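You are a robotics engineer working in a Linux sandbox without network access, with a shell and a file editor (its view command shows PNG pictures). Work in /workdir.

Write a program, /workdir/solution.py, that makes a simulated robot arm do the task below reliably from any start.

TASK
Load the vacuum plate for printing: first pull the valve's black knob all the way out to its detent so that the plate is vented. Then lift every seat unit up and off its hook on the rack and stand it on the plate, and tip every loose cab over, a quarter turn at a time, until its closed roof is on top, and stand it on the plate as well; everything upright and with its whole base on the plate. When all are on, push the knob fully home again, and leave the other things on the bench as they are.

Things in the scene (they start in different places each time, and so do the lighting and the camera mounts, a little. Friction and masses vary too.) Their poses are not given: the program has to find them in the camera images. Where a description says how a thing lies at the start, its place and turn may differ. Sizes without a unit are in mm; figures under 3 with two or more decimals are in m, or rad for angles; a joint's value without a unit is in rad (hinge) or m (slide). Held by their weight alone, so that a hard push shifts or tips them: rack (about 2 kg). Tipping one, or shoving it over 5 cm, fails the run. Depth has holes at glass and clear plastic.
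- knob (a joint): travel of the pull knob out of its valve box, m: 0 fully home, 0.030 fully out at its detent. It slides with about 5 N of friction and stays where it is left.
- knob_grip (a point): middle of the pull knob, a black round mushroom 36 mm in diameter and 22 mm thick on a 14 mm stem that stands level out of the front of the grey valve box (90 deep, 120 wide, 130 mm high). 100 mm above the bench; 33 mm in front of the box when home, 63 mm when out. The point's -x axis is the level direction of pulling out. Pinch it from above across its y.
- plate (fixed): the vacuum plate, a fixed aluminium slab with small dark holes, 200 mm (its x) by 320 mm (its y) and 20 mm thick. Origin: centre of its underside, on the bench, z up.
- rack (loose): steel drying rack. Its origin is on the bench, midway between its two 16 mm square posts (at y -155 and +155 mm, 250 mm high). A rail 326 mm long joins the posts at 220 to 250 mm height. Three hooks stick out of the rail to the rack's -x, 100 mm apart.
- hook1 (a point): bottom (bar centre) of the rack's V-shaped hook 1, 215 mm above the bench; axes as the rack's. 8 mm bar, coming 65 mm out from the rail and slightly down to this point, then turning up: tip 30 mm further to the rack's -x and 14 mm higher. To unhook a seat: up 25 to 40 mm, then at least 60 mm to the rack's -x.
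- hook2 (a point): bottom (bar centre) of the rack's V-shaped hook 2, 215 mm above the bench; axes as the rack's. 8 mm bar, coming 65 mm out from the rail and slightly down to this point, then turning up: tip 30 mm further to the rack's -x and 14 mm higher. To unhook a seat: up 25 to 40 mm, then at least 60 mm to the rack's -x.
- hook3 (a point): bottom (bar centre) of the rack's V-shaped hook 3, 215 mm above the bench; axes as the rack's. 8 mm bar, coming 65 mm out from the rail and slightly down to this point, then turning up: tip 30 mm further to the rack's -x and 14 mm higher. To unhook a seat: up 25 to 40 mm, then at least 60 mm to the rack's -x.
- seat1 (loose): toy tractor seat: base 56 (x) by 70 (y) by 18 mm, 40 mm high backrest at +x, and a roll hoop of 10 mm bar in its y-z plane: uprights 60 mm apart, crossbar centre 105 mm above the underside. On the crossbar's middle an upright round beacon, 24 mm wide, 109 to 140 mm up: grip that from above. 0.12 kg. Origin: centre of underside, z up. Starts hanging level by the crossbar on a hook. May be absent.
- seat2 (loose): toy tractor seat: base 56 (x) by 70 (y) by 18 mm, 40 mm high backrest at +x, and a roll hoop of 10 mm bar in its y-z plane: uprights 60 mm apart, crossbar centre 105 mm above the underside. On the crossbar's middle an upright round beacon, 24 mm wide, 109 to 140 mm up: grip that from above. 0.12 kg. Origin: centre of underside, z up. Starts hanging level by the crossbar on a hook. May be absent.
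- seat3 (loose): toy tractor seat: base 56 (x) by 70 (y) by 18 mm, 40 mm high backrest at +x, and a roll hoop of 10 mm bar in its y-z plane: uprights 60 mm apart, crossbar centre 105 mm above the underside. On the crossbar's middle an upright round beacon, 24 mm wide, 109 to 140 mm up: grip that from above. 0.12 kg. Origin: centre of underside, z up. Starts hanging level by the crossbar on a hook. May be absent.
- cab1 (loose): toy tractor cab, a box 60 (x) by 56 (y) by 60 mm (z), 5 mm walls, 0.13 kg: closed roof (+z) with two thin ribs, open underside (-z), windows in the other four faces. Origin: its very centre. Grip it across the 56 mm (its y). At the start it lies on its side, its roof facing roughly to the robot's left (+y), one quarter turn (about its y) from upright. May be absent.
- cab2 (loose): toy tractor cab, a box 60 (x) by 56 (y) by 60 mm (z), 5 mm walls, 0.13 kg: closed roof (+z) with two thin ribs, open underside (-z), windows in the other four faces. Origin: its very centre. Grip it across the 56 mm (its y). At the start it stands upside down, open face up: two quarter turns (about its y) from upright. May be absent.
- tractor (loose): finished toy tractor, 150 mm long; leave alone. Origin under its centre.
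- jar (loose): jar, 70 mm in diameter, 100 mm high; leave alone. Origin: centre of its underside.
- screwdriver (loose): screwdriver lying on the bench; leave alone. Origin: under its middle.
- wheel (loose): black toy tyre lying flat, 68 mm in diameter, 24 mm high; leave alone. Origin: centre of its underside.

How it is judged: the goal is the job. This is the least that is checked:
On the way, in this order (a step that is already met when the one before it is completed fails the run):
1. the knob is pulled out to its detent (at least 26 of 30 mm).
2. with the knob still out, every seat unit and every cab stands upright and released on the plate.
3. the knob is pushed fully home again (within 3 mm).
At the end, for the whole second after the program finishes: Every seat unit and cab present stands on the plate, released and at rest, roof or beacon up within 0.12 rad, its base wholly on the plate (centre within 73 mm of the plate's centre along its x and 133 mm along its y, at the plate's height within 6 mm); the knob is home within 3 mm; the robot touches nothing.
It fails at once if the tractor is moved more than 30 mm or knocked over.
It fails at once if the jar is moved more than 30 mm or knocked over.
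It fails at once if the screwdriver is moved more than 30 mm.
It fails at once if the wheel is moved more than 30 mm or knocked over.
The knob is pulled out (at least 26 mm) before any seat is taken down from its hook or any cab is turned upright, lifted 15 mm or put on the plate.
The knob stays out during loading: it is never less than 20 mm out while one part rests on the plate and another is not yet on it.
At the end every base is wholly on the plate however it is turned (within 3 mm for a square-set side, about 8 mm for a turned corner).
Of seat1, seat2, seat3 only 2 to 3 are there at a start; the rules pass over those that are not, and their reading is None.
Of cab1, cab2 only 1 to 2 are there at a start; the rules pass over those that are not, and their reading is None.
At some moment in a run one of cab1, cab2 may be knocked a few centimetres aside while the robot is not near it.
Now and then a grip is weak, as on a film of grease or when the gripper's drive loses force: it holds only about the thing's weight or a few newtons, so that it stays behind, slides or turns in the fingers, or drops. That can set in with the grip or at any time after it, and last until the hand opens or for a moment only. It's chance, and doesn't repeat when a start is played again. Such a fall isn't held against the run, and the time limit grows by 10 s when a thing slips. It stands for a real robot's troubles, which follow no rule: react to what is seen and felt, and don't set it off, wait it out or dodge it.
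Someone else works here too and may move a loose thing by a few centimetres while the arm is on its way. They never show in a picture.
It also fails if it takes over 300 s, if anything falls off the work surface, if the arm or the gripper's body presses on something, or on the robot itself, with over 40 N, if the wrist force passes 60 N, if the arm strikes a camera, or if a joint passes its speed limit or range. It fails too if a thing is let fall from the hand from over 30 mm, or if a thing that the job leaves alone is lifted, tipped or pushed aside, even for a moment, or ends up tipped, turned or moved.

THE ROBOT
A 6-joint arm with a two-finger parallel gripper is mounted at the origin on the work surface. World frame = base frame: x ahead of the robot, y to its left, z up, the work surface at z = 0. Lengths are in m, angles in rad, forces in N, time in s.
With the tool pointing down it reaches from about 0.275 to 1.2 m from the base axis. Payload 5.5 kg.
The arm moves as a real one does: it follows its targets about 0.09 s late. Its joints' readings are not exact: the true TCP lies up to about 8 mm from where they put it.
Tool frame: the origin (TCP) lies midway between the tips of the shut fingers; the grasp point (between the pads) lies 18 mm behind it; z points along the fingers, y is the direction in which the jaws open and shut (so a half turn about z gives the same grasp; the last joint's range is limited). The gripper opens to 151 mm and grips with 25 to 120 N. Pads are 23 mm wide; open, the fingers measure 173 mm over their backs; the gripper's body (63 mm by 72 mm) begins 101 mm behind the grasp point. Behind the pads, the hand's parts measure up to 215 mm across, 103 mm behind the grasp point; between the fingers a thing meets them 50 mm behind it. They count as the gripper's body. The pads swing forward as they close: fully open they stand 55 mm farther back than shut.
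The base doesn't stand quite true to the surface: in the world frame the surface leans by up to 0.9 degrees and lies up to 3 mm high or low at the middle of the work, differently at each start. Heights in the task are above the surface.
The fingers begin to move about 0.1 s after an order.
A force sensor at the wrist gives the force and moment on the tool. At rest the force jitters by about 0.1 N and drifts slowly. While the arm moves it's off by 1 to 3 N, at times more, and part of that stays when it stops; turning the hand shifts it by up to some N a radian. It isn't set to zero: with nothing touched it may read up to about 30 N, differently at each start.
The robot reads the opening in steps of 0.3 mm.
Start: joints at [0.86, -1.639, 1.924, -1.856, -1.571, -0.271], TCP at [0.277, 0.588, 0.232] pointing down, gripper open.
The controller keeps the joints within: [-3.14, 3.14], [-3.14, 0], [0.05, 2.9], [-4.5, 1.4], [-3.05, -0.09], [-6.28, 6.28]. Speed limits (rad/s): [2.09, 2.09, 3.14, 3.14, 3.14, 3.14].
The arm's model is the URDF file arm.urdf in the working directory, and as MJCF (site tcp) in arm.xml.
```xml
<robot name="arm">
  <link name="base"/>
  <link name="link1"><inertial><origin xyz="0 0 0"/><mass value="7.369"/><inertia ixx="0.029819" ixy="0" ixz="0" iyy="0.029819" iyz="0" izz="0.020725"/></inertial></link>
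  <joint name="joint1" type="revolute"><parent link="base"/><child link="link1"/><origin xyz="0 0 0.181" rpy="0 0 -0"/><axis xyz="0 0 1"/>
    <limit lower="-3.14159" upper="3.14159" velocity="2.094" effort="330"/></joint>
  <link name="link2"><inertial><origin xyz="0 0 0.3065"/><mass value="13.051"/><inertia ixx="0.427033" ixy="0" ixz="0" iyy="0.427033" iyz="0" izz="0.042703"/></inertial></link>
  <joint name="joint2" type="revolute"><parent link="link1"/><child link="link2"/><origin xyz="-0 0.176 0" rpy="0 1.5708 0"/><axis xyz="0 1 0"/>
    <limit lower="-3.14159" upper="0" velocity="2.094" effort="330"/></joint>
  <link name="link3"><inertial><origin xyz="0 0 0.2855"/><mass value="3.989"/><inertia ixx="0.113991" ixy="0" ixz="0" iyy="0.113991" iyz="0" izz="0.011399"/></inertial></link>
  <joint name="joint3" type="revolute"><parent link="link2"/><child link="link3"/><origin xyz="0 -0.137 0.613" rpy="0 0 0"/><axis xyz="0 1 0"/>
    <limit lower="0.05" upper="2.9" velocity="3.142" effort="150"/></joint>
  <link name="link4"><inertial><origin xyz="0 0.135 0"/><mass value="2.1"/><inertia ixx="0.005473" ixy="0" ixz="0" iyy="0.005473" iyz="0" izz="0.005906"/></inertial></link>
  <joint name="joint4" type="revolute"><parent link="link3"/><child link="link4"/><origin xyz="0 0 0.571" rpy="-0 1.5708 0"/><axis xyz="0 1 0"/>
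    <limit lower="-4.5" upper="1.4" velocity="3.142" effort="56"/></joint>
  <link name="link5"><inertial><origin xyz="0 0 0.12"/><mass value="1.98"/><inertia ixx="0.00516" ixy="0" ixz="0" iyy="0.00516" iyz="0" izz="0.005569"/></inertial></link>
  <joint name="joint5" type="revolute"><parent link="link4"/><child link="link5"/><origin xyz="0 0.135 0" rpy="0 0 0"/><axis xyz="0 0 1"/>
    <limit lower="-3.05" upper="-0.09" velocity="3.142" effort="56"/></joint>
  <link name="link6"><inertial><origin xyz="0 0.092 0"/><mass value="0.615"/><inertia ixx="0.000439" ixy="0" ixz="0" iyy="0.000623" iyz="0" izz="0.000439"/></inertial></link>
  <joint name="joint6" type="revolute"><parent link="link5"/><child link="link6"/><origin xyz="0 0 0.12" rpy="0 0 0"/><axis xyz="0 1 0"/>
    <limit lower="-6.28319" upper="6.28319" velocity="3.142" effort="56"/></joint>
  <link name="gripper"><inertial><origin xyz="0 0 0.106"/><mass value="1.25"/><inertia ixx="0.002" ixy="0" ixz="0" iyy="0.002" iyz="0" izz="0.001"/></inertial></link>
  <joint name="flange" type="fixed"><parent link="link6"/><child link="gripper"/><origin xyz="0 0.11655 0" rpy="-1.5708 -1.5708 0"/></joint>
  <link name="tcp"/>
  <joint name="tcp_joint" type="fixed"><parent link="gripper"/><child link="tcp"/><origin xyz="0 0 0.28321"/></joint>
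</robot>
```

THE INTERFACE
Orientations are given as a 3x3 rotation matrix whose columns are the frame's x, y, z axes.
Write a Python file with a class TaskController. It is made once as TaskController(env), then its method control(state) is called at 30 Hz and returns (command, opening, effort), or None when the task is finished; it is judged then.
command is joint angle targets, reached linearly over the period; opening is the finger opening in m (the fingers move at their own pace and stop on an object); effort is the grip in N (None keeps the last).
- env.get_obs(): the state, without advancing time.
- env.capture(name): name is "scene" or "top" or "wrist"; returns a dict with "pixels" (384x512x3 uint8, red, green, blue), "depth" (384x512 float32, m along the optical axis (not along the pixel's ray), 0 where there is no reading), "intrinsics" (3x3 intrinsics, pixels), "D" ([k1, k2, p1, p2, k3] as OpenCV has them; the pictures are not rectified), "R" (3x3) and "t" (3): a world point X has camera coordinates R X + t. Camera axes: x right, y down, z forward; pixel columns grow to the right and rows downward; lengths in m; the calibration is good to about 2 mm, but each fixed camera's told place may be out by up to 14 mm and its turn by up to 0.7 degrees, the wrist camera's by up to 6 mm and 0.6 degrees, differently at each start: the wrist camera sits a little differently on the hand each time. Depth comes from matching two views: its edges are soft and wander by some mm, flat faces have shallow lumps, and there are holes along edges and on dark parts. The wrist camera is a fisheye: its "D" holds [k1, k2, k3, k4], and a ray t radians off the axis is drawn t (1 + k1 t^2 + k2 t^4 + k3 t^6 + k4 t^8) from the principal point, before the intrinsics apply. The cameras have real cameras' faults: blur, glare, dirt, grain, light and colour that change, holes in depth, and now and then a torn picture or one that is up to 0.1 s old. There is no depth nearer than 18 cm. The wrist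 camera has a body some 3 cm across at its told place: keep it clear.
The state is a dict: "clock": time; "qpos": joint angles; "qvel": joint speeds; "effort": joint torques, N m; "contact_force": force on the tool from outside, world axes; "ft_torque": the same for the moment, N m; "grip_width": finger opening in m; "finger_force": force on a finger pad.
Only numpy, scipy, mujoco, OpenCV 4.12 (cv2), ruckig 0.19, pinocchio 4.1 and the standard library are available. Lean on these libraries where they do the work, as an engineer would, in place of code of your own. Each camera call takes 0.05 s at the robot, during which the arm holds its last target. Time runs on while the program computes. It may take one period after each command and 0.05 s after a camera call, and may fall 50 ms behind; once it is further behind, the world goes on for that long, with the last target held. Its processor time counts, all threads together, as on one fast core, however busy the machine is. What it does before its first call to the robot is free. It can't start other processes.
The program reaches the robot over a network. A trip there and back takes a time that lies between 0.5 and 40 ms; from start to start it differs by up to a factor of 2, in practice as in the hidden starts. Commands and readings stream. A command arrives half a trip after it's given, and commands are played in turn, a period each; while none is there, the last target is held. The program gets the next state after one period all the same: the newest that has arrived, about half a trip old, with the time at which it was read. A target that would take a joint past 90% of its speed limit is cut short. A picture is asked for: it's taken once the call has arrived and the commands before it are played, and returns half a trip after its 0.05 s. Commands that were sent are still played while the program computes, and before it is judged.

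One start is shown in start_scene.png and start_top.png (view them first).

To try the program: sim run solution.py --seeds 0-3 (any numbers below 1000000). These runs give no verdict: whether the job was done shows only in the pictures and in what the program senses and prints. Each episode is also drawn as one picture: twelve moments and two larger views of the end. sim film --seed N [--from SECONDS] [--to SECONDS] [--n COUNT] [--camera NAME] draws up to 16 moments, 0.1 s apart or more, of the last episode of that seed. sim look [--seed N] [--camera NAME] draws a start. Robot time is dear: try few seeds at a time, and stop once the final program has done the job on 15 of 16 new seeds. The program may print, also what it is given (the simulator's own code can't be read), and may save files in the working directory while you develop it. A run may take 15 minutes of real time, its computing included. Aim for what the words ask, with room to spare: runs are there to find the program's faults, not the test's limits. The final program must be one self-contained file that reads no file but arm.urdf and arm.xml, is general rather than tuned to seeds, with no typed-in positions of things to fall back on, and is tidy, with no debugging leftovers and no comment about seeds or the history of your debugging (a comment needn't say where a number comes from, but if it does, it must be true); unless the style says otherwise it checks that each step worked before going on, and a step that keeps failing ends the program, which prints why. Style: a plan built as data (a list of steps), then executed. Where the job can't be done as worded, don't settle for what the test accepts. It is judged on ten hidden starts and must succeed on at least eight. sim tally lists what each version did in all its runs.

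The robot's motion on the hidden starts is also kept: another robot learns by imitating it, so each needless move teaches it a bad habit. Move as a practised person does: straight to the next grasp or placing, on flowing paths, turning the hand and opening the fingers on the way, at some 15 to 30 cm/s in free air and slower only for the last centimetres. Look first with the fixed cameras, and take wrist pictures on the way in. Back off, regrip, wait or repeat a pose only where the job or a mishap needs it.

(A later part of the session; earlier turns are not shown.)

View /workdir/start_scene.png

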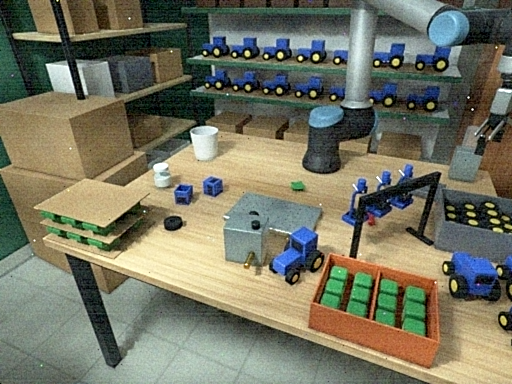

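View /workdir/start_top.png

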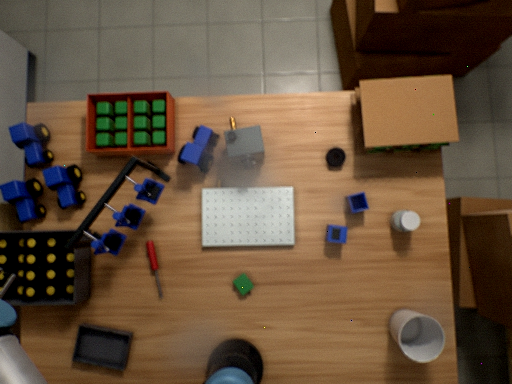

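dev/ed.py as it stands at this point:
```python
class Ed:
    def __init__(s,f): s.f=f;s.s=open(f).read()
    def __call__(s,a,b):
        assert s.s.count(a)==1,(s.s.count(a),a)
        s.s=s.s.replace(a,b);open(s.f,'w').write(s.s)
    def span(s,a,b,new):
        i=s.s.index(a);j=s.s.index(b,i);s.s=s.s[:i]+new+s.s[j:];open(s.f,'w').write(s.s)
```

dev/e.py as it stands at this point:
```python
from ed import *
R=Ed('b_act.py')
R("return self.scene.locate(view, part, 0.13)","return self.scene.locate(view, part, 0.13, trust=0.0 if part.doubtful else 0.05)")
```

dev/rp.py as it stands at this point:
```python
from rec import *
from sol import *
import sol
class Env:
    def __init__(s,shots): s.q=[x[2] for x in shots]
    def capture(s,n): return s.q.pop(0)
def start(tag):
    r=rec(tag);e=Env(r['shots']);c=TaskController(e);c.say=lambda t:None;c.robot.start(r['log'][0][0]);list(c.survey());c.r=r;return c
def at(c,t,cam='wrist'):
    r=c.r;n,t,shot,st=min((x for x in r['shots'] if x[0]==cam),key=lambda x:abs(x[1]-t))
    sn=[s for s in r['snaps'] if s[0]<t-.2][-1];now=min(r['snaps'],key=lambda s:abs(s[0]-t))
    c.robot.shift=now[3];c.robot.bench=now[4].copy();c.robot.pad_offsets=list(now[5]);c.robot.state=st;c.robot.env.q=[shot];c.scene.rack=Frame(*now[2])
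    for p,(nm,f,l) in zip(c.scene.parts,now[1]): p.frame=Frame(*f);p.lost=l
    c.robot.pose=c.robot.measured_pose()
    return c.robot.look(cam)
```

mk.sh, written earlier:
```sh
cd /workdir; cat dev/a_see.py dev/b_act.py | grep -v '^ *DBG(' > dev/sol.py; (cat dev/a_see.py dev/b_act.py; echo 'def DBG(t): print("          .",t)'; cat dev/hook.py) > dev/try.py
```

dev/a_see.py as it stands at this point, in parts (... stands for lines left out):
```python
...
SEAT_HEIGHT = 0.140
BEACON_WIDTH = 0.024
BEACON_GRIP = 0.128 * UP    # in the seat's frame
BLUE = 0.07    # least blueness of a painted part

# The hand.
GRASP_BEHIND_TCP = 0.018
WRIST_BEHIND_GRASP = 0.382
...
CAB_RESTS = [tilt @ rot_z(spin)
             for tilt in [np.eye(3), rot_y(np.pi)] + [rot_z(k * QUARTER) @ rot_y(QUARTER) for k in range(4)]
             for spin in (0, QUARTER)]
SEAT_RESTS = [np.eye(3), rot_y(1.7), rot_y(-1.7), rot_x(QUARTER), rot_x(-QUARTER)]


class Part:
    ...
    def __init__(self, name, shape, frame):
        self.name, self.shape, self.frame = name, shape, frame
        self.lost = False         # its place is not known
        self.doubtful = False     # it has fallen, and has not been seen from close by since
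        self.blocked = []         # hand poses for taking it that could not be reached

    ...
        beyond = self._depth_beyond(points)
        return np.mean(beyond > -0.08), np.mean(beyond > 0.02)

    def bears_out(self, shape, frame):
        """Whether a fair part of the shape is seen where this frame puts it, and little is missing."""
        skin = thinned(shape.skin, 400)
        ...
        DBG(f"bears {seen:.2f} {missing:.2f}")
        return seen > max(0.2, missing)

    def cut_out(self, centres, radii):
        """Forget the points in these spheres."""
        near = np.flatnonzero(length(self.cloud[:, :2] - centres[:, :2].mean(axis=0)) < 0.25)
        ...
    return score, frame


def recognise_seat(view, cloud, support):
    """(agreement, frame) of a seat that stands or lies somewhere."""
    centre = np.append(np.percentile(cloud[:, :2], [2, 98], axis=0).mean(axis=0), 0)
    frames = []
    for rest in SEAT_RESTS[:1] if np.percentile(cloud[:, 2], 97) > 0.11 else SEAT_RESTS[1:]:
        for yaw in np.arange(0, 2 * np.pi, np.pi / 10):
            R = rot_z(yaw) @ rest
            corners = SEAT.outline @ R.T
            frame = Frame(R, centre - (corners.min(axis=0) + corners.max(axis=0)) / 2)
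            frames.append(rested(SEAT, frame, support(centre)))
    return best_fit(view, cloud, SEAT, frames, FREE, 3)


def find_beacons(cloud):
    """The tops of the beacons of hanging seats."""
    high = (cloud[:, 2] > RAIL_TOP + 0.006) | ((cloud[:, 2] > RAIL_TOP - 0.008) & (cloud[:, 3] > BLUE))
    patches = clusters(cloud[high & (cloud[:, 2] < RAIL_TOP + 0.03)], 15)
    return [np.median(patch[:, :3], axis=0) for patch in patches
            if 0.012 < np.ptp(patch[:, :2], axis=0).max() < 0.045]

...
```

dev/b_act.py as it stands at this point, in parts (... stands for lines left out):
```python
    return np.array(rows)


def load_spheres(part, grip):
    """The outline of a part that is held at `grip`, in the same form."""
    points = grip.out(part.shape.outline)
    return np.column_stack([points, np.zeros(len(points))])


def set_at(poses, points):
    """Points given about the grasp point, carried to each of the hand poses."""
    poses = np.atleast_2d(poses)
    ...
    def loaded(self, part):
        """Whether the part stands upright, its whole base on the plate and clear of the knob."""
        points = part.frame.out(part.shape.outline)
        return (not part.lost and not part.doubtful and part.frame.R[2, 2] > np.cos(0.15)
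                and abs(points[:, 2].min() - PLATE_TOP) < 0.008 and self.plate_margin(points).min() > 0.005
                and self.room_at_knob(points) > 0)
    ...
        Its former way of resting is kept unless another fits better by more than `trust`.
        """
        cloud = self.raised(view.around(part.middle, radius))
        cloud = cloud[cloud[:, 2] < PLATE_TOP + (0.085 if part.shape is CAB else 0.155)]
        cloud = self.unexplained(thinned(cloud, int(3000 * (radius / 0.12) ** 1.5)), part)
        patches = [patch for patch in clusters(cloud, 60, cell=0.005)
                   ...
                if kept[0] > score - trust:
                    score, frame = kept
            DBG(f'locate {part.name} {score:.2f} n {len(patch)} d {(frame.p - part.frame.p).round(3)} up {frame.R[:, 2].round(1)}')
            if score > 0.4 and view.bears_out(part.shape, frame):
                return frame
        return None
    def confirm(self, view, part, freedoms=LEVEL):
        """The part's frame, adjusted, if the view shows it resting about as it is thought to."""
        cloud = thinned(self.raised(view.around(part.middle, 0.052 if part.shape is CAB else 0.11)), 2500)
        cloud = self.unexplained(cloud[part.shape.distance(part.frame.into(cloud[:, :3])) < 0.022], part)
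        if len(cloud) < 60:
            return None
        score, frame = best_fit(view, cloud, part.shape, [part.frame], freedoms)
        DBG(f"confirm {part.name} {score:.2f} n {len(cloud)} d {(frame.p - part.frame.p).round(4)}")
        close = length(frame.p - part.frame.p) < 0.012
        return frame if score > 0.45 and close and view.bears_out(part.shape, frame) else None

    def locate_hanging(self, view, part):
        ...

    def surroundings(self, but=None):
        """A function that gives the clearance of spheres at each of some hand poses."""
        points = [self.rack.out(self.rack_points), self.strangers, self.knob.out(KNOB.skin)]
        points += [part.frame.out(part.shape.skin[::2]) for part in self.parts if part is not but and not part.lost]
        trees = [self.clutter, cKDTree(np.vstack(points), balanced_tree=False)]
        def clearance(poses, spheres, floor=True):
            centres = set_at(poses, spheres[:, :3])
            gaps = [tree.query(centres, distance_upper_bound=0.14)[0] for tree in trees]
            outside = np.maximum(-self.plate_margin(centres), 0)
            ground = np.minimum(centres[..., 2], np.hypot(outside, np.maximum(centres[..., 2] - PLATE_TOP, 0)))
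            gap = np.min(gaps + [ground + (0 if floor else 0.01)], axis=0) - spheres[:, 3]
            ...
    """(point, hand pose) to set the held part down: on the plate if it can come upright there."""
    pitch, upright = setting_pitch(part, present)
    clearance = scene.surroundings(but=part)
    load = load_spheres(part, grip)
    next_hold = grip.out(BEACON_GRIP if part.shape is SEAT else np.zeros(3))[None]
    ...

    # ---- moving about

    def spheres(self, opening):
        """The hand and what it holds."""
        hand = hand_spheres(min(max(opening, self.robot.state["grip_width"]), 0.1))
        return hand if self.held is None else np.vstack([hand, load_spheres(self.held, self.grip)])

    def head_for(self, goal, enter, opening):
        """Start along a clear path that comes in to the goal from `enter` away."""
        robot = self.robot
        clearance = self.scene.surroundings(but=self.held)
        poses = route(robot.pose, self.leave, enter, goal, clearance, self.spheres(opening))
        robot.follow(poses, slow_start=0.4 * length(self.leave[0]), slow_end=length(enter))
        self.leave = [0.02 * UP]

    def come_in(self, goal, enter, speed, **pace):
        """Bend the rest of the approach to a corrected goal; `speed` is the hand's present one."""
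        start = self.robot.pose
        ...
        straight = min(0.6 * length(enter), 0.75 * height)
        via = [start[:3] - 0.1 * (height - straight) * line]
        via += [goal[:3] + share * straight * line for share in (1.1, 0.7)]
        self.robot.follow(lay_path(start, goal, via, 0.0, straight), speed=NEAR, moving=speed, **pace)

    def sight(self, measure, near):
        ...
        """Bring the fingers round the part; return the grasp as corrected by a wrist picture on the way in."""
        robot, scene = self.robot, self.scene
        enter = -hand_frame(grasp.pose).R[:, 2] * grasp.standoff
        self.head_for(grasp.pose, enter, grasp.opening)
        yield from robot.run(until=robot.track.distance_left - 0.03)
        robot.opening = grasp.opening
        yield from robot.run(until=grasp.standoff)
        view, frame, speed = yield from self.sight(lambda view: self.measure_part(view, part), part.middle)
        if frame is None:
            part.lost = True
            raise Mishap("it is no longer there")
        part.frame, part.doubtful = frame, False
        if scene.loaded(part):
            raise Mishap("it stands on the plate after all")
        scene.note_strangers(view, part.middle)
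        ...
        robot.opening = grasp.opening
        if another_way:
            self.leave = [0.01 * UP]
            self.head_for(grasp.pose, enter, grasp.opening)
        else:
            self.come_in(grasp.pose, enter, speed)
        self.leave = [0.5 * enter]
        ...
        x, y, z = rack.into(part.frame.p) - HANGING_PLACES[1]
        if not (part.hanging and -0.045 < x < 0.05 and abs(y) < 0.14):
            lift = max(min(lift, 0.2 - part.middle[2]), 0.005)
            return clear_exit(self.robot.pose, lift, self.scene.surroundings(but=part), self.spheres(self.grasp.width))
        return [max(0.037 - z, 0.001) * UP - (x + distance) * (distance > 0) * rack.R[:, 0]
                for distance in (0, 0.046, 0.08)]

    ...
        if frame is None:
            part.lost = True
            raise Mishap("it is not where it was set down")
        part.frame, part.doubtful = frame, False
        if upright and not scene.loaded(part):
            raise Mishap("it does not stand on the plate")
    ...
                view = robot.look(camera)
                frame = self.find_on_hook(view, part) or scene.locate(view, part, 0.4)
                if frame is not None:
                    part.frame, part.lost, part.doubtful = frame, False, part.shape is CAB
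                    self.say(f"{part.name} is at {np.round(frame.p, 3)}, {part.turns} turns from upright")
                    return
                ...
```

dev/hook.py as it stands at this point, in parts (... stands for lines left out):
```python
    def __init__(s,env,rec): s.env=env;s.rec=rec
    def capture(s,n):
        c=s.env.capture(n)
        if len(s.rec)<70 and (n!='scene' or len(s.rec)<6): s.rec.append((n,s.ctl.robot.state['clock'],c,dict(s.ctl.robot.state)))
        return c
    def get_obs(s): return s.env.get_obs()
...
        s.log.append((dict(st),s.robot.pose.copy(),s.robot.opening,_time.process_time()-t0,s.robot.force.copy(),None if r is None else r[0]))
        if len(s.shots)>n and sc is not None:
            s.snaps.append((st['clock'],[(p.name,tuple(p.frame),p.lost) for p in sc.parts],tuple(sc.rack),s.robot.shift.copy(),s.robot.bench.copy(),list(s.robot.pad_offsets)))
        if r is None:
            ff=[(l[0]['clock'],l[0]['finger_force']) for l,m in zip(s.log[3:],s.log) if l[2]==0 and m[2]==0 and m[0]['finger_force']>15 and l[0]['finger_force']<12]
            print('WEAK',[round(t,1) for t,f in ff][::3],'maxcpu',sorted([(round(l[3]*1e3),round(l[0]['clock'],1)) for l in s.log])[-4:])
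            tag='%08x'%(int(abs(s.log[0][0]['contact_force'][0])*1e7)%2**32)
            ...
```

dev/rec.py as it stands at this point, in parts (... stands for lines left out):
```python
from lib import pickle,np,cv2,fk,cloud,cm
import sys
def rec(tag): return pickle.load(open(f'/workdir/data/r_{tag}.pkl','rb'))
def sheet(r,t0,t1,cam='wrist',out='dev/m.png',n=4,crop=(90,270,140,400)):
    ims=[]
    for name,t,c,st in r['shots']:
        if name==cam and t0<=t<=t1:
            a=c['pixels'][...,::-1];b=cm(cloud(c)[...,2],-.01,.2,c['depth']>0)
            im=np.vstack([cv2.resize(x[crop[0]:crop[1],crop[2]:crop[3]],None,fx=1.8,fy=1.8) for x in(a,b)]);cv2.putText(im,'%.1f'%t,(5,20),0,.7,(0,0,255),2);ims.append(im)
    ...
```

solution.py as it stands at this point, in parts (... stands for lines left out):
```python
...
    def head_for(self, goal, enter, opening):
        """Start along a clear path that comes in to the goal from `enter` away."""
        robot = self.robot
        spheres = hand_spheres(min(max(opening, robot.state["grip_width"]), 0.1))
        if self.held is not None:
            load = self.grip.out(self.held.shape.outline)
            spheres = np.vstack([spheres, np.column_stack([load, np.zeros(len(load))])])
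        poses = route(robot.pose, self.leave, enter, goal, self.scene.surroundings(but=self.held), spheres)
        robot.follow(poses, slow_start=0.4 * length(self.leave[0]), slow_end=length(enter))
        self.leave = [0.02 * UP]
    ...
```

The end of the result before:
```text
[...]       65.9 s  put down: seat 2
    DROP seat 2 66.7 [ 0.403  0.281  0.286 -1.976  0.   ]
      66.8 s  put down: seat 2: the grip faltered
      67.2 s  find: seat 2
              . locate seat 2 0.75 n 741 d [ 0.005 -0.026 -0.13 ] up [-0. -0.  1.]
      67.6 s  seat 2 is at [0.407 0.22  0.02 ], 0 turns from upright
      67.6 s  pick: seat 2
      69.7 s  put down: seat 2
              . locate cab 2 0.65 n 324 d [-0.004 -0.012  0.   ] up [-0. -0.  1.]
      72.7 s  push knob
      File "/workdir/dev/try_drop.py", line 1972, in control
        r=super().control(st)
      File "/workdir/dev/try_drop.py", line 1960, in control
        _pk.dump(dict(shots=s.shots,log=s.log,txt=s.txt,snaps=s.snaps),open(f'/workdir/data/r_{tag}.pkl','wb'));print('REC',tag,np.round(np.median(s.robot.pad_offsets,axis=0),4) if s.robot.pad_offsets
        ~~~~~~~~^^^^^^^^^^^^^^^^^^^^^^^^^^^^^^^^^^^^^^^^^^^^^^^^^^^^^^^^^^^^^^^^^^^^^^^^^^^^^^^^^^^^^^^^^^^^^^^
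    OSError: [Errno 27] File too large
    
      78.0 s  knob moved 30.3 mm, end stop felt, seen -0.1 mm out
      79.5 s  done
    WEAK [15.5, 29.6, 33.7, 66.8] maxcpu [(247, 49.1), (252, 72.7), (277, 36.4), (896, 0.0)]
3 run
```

```bash
cd /workdir; rm -f data/r_01fe1d58.pkl data/r_03fddaed.pkl; sim film --seed 16 --from 33.5 --to 48.9 --n 12 --camera wrist; sim film --seed 14 --from 30 --to 48 --n 12 --camera wrist
```

```text
picture: /workdir/pics/part_5_16.png
picture: /workdir/pics/part_6_14.png
```

View /workdir/pics/part_5_16.png

View /workdir/pics/part_6_14.png

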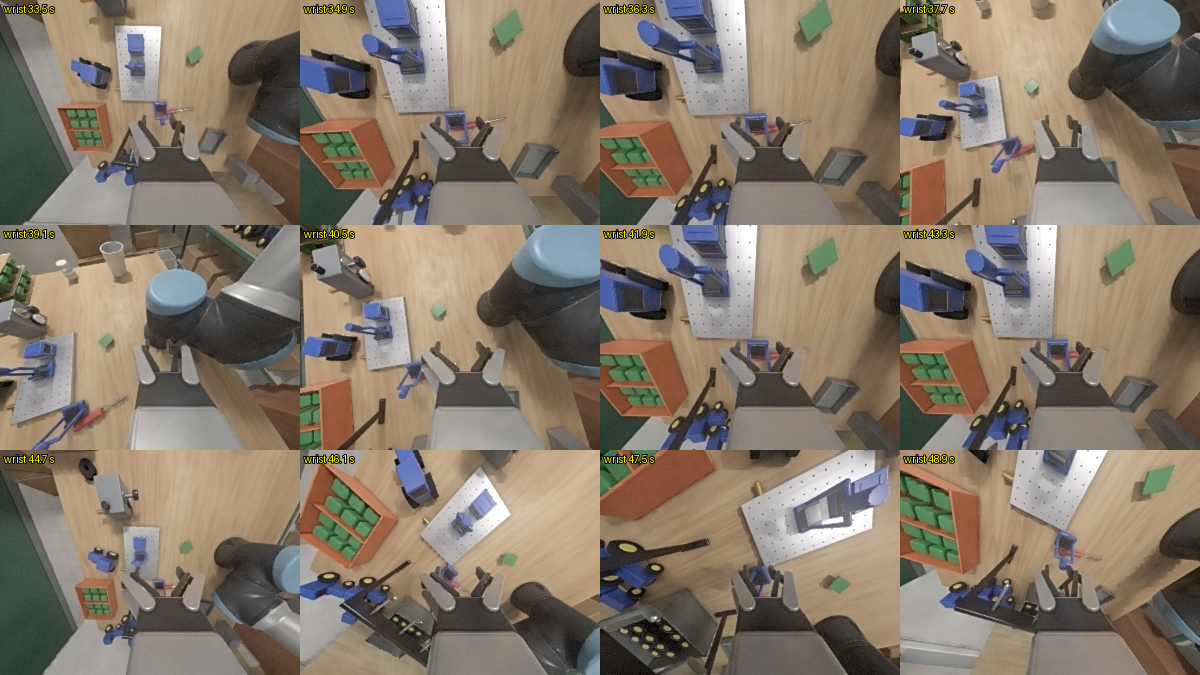

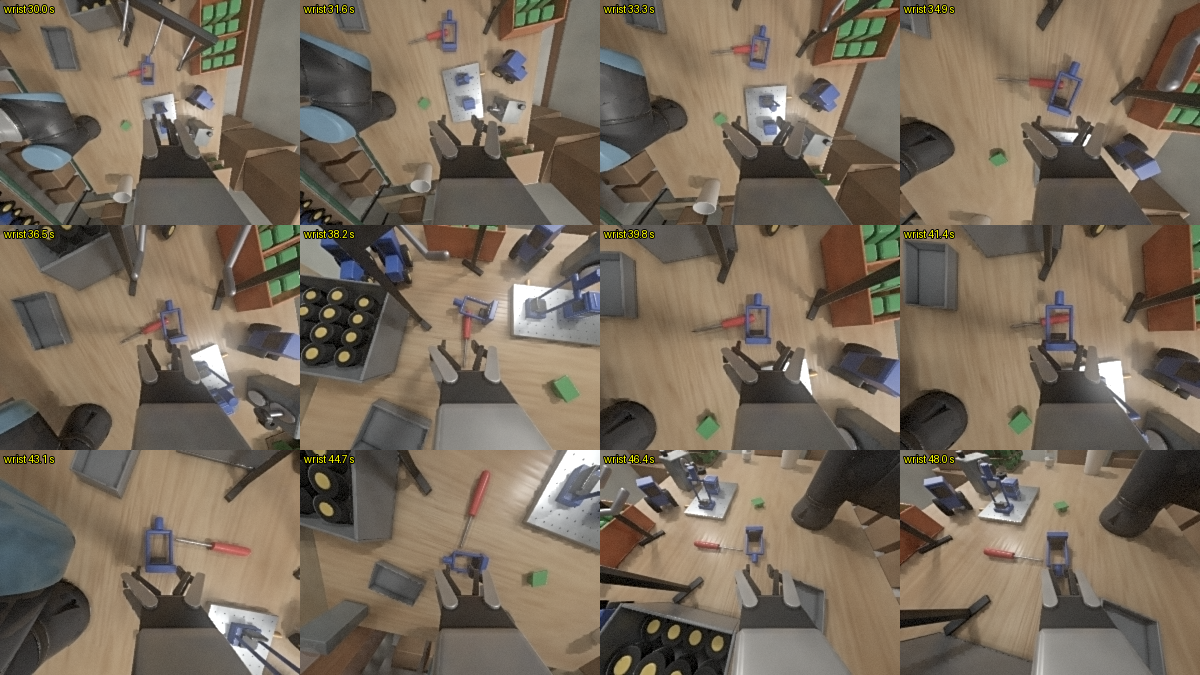

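```bash
cd /workdir; sim film --seed 16 --from 47.9 --to 48.97 --n 4 --camera scene;sim film --seed 16 --from 48.4 --to 48.97 --n 4 --camera top; sed -n '/^seed 16/,/^seed 17/p' dev/out.txt | tail -12
```

```text
picture: /workdir/pics/part_7_16.png
picture: /workdir/pics/part_8_16.png
              . bears 0.24 0.71
              . locate seat 2 0.57 n 64 d [ 0.054  0.03  -0.027] up [-0.9  0.4  0.3]
              . bears 0.23 0.20
      44.6 s  seat 2 is at [0.468 0.186 0.012], 1 turns from upright
      44.6 s  pick: seat 2
              . bench change 1.1
              . confirm seat 2 0.34 n 1381 d [-0.0298 -0.0243  0.0074]
              . locate seat 2 0.51 n 1602 d [-0.058  0.01   0.   ] up [0.1 0.4 0.9]
              . bears 0.50 0.12
seed 17: stopped at 79.70 s: the program stopped with an error, or used up its computing time (79.7 s, 0.39 s of it while the program computed)
seed 16 drawn, picture: /workdir/pics/film_78_16.png
seed 17 drawn, picture: /workdir/pics/film_78_17.png
```

View /workdir/pics/part_7_16.png

View /workdir/pics/part_8_16.png

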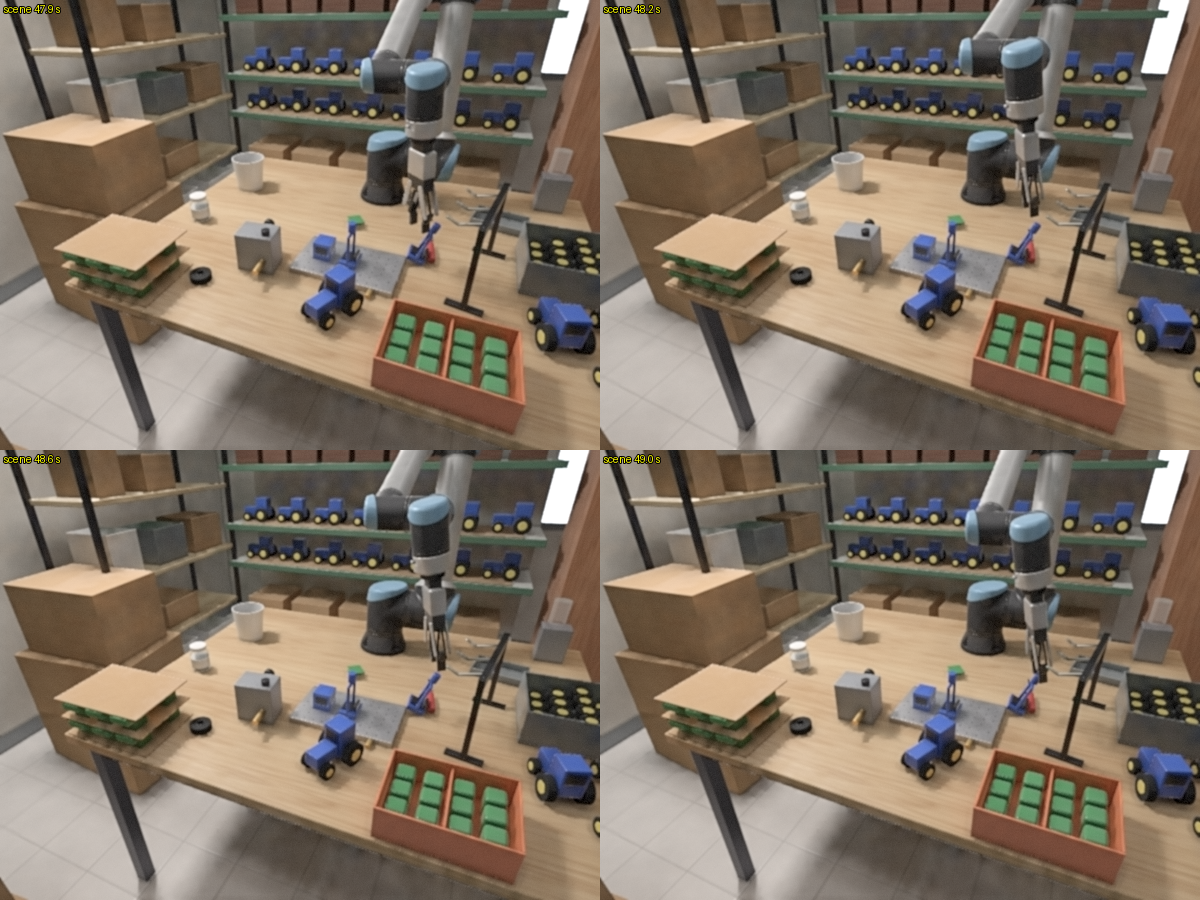

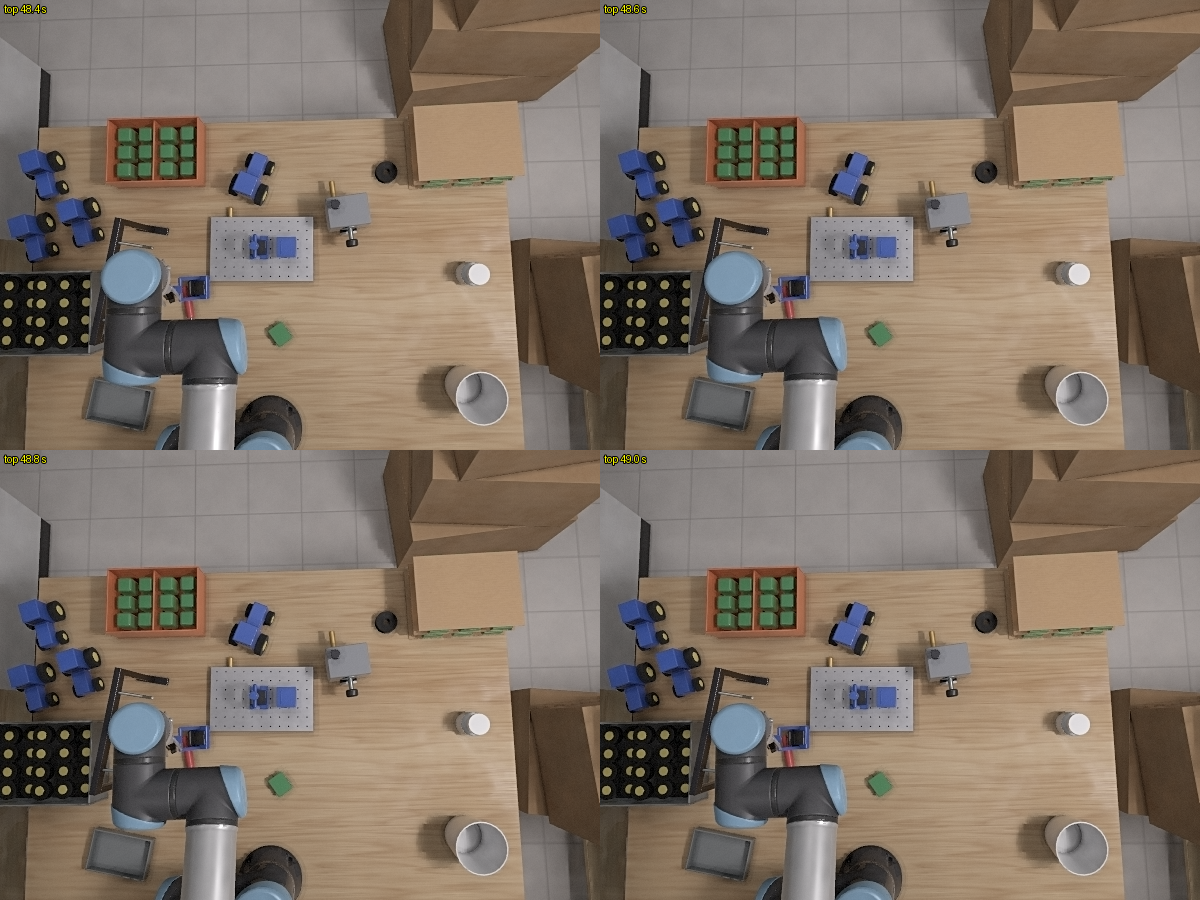

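```bash
cd /workdir/dev; cat > e.py <<'E'
from ed import *
A=Ed('a_see.py')
A.span("    def bears_out(","    def cut_out",'''    def bears_out(self, cloud, shape, frame):
        """Whether the cloud covers a fair part of the shape at this frame, and little of it is missing."""
        skin = thinned(shape.skin, 400)
        skin = frame.out(skin[~shape.hides(skin, frame.into(self.camera.p))])
        seen = np.mean(cKDTree(cloud[:, :3]).query(skin)[0] < 0.011)
        missing = np.mean(self._depth_beyond(skin) > 0.015)
        DBG(f"bears {seen:.2f} {missing:.2f}")
        return seen > max(0.27, missing)

''')
A("SEAT_RESTS = [np.eye(3), rot_y(1.7), rot_y(-1.7), rot_x(QUARTER), rot_x(-QUARTER)]",
"SEAT_RESTS = [np.eye(3), rot_y(1.7), rot_y(-1.7), rot_x(QUARTER), rot_x(-QUARTER)]\nSEAT_LEANS = [turn(angle) for turn in (rot_x, rot_y) for angle in (-1.1, -0.5, 0.5, 1.1)]")
A.span("def recognise_seat(","def find_beacons",'''def recognise_seat(view, cloud, support):
    """(agreement, frame) of a seat that stands, lies or leans somewhere."""
    centre = np.append(np.percentile(cloud[:, :2], [2, 98], axis=0).mean(axis=0), 0)

    def fit(rests):
        frames = []
        for rest, yaw in itertools.product(rests, np.arange(0, 2 * np.pi, np.pi / 10)):
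            R = rot_z(yaw) @ rest
            corners = SEAT.outline @ R.T
            frame = Frame(R, centre - (corners.min(axis=0) + corners.max(axis=0)) / 2)
            frames.append(rested(SEAT, frame, support(centre)))
        return best_fit(view, cloud, SEAT, frames, FREE, 3)

    best = fit(SEAT_RESTS[:1] if np.percentile(cloud[:, 2], 97) > 0.11 else SEAT_RESTS[1:])
    return best if best[0] > 0.6 else max(best, fit(SEAT_LEANS), key=lambda found: found[0])


''')
A("BLUE = 0.07    # least blueness of a painted part\n","BLUE = 0.07     # least blueness of a painted part\nRED = -0.15     # no point on a part is less blue than this\n")
A("# it has fallen, and has not","# it has been lost, and has not")
R=Ed('b_act.py')
R("score > 0.4 and view.bears_out(part.shape, frame)","score > 0.4 and view.bears_out(patch, part.shape, frame)")
R("close and view.bears_out(part.shape, frame)","close and view.bears_out(cloud, part.shape, frame)")
R("cloud = cloud[cloud[:, 2] < PLATE_TOP + (0.085 if part.shape is CAB else 0.155)]","cloud = cloud[(cloud[:, 2] < PLATE_TOP + (0.085 if part.shape is CAB else 0.155)) & (cloud[:, 3] > RED)]")
R("        cloud = self.unexplained(cloud[part.shape.distance(part.frame.into(cloud[:, :3])) < 0.022], part)\n",
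"        near = part.shape.distance(part.frame.into(cloud[:, :3])) < 0.022\n        cloud = self.unexplained(cloud[near & (cloud[:, 3] > RED)], part)\n")
R("return (not part.lost and not part.doubtful and part.frame.R[2, 2] > np.cos(0.15)","known = not part.lost and not (part.doubtful and part.shape is CAB)\n        return (known and part.frame.R[2, 2] > np.cos(0.15)")
R("frame, False, part.shape is CAB","frame, False, True")
R("        part.frame, part.doubtful = frame, False\n        if scene.loaded(part):","        creep = 0.035 if part.doubtful and part.shape is SEAT and not part.hanging else 0.0\n        part.frame, part.doubtful = frame, False\n        if scene.loaded(part):")
R('''            self.head_for(grasp.pose, enter, grasp.opening)
        else:
            self.come_in(grasp.pose, enter, speed)''','''            self.head_for(grasp.pose, enter, grasp.opening, creep)
        else:
            self.come_in(grasp.pose, enter, speed, creep)''')
R("def head_for(self, goal, enter, opening):","def head_for(self, goal, enter, opening, creep=0.0):")
R("slow_end=length(enter))","slow_end=length(enter), creep=creep)")
R("def come_in(self, goal, enter, speed, **pace):","def come_in(self, goal, enter, speed, creep=0.0):")
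R("speed=NEAR, moving=speed, **pace)","speed=NEAR, moving=speed, creep=creep)")
R.span("        points = [self.rack.out(self.rack_points), self.strangers","            outside = np.max",'''        points = [self.strangers, self.knob.out(KNOB.skin)]
        points += [part.frame.out(part.shape.skin[::2]) for part in self.parts if part is not but and not part.lost]
        others, rack = (cKDTree(rows, balanced_tree=False) for rows in (np.vstack(points), self.rack.out(self.rack_points)))

        def clearance(poses, spheres, floor=True):
            centres = set_at(poses, spheres[:, :3])
            gaps = [tree.query(centres, distance_upper_bound=0.14)[0] - doubt
                    for tree, doubt in ((self.clutter, 0.0), (others, 0.0), (rack, 0.006))]
''')
R('''    def spheres(self, opening):
        """The hand and what it holds."""
        hand = hand_spheres(min(max(opening, self.robot.state["grip_width"]), 0.1))
        return hand if self.held is None else np.vstack([hand, load_spheres(self.held, self.grip)])

''','')
R('''        clearance = self.scene.surroundings(but=self.held)
        poses = route(robot.pose, self.leave, enter, goal, clearance, self.spheres(opening))
''','''        spheres = hand_spheres(min(max(opening, robot.state["grip_width"]), 0.1))
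        if self.held is not None:
            spheres = np.vstack([spheres, as_spheres(self.grip.out(self.held.shape.outline))])
        poses = route(robot.pose, self.leave, enter, goal, self.scene.surroundings(but=self.held), spheres)
''')
R.span("def load_spheres(","def set_at",'''def as_spheres(points):
    return np.column_stack([points, np.zeros(len(points))])


''')
R("load_spheres(part, grip)","as_spheres(grip.out(part.shape.outline))")
R('''            return clear_exit(self.robot.pose, lift, self.scene.surroundings(but=part), self.spheres(self.grasp.width))
''','''            spheres = np.vstack([hand_spheres(self.grasp.width), as_spheres(self.grip.out(thinned(part.shape.skin, 200)))])
            return clear_exit(self.robot.pose, lift, self.scene.surroundings(but=part), spheres)
''')
H=Ed('hook.py')
H("s.rec.append((n,s.ctl.robot.state['clock'],c,","s.rec.append((n,s.ctl.robot.state['clock'],dict(c,depth=(np.clip(c['depth'],0,3.2)*2e4).astype(np.uint16)),")
H("len(s.rec)<70","len(s.rec)<60")
H("        if r is None:\n","        if r is None or length(s.robot.force)>45:\n")
E
python3 e.py; python3 - <<'E'
s=open('rec.py').read().replace("def rec(tag): return pickle.load(open(f'/workdir/data/r_{tag}.pkl','rb'))","""def rec(tag):
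    r=pickle.load(open(f'/workdir/data/r_{tag}.pkl','rb'))
    for s in r['shots']:
        if s[2]['depth'].dtype==np.uint16: s[2]['depth']=(s[2]['depth']/2e4).astype(np.float32)
    return r""");open('rec.py','w').write(s)
E
cd ..; sh dev/mk.sh; ls -la data/r_* | awk '{print $5,$9}'; python3 dev/t3.py $(seq 0 39) | cut -c1-200 > dev/t3.txt; grep -E "MISHAP|NO GR|False" dev/t3.txt | grep -vE " -(45|39).\] 0.056.* (45|51).\] T";  awk '/^ /{for(i=4;i<=7;i++) if($i>100){print;break}}' dev/t3.txt
cat > dev/t11.py <<'E'
from rp import *
import glob
S={}
ob=View.bears_out
def bo(self,cloud,shape,frame):
    skin = thinned(shape.skin, 400);skin = frame.out(skin[~shape.hides(skin, frame.into(self.camera.p))])
    S.setdefault((cur,'cab' if shape is CAB else 'seat'),[]).append((np.mean(cKDTree(cloud[:, :3]).query(skin)[0] < 0.011),np.mean(self._depth_beyond(skin) > 0.015)));return True
View.bears_out=bo
for tag in ('014cb7d2','04261972','00531921','00872bf5','020a1884'):
    c=start(tag)
    for n,t,_,_ in c.r['shots'][6:]:
        v=at(c,t,n)
        for p in c.scene.parts:
            if p.hanging or p.lost: continue
            near=length(p.middle[:2]-c.robot.pose[:2])<.05
            if n=='wrist' and near and c.robot.state['grip_width']>(.06 if p.shape is CAB else .04) or n!='wrist' and not near and v.sees(p.frame.out(CORES[p.shape]))[0]>.85:
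                cur=n;c.scene.confirm(v,p)
for k,v in S.items(): v=np.array(v);print(k,len(v),np.sort(v[:,0])[:8].round(2),np.sort(v[:,0]-v[:,1])[:5].round(2))
E
python3 dev/t11.py
```

```text
65805400 data/r_00531921.pkl
49003933 data/r_00872bf5.pkl
64569323 data/r_00a7d519.pkl
57409862 data/r_014cb7d2.pkl
58924277 data/r_01562bcf.pkl
47607987 data/r_01b65dbb.pkl
30651682 data/r_01cb0dd0.pkl
65691166 data/r_020a1884.pkl
43459205 data/r_036c68e4.pkl
63134565 data/r_04261972.pkl
    cab 1 ms 34 6 16 5 [-49.   0.] 0.056 0.08 T 2.5 z 0.14 -> [0.104 0.255 0.   ] [-95.   0.] T 1.6 z 0.12 False
    cab 2 ms 179 7 21 10 [ 81. -17.] 0.056 0.08 T 2.1 z 0.14 -> [-0.045  0.231  0.   ] [ 81. -17.] T 1.4 z 0.12 False
    cab 2 ms 13 22 154 8 [  8. -45.] 0.056 0.08 T 1.9 z 0.12 -> [-0.101  0.317  0.   ] [ 8. 45.] T 2.5 z 0.12 False
    seat 3 ms 4 5 113 13 [65.  0.] 0.024 0.048 T 2.4 z 0.34 -> [-0.05 -0.11  0.02] [89.  0.] T 2.5 z 0.29 True
    cab 1 ms 34 14 145 10 [-62. -34.] 0.056 0.08 T 2.0 z 0.13 -> [-0.    0.08  0.02] [-4. 56.] T 2.8 z 0.14 True
    cab 1 ms 29 19 125 48 [ 23. -45.] 0.056 0.08 T 2.2 z 0.12 -> [-0.006  0.261  0.   ] [69. 45.] T 2.4 z 0.12 False
    cab 2 ms 179 7 21 10 [ 81. -17.] 0.056 0.08 T 2.1 z 0.14 -> [-0.045  0.231  0.   ] [ 81. -17.] T 1.4 z 0.12 False
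('top', 'cab') 42 [0.82 0.82 0.92 0.92 0.93 0.93 0.93 0.93] [0.46 0.6  0.63 0.63 0.63]
('wrist', 'cab') 18 [0.44 0.69 0.76 0.8  0.81 0.81 0.81 0.81] [0.34 0.69 0.76 0.78 0.78]
('wrist', 'seat') 18 [0.88 0.88 0.89 0.89 0.89 0.89 0.89 0.89] [0.84 0.85 0.85 0.85 0.86]
```

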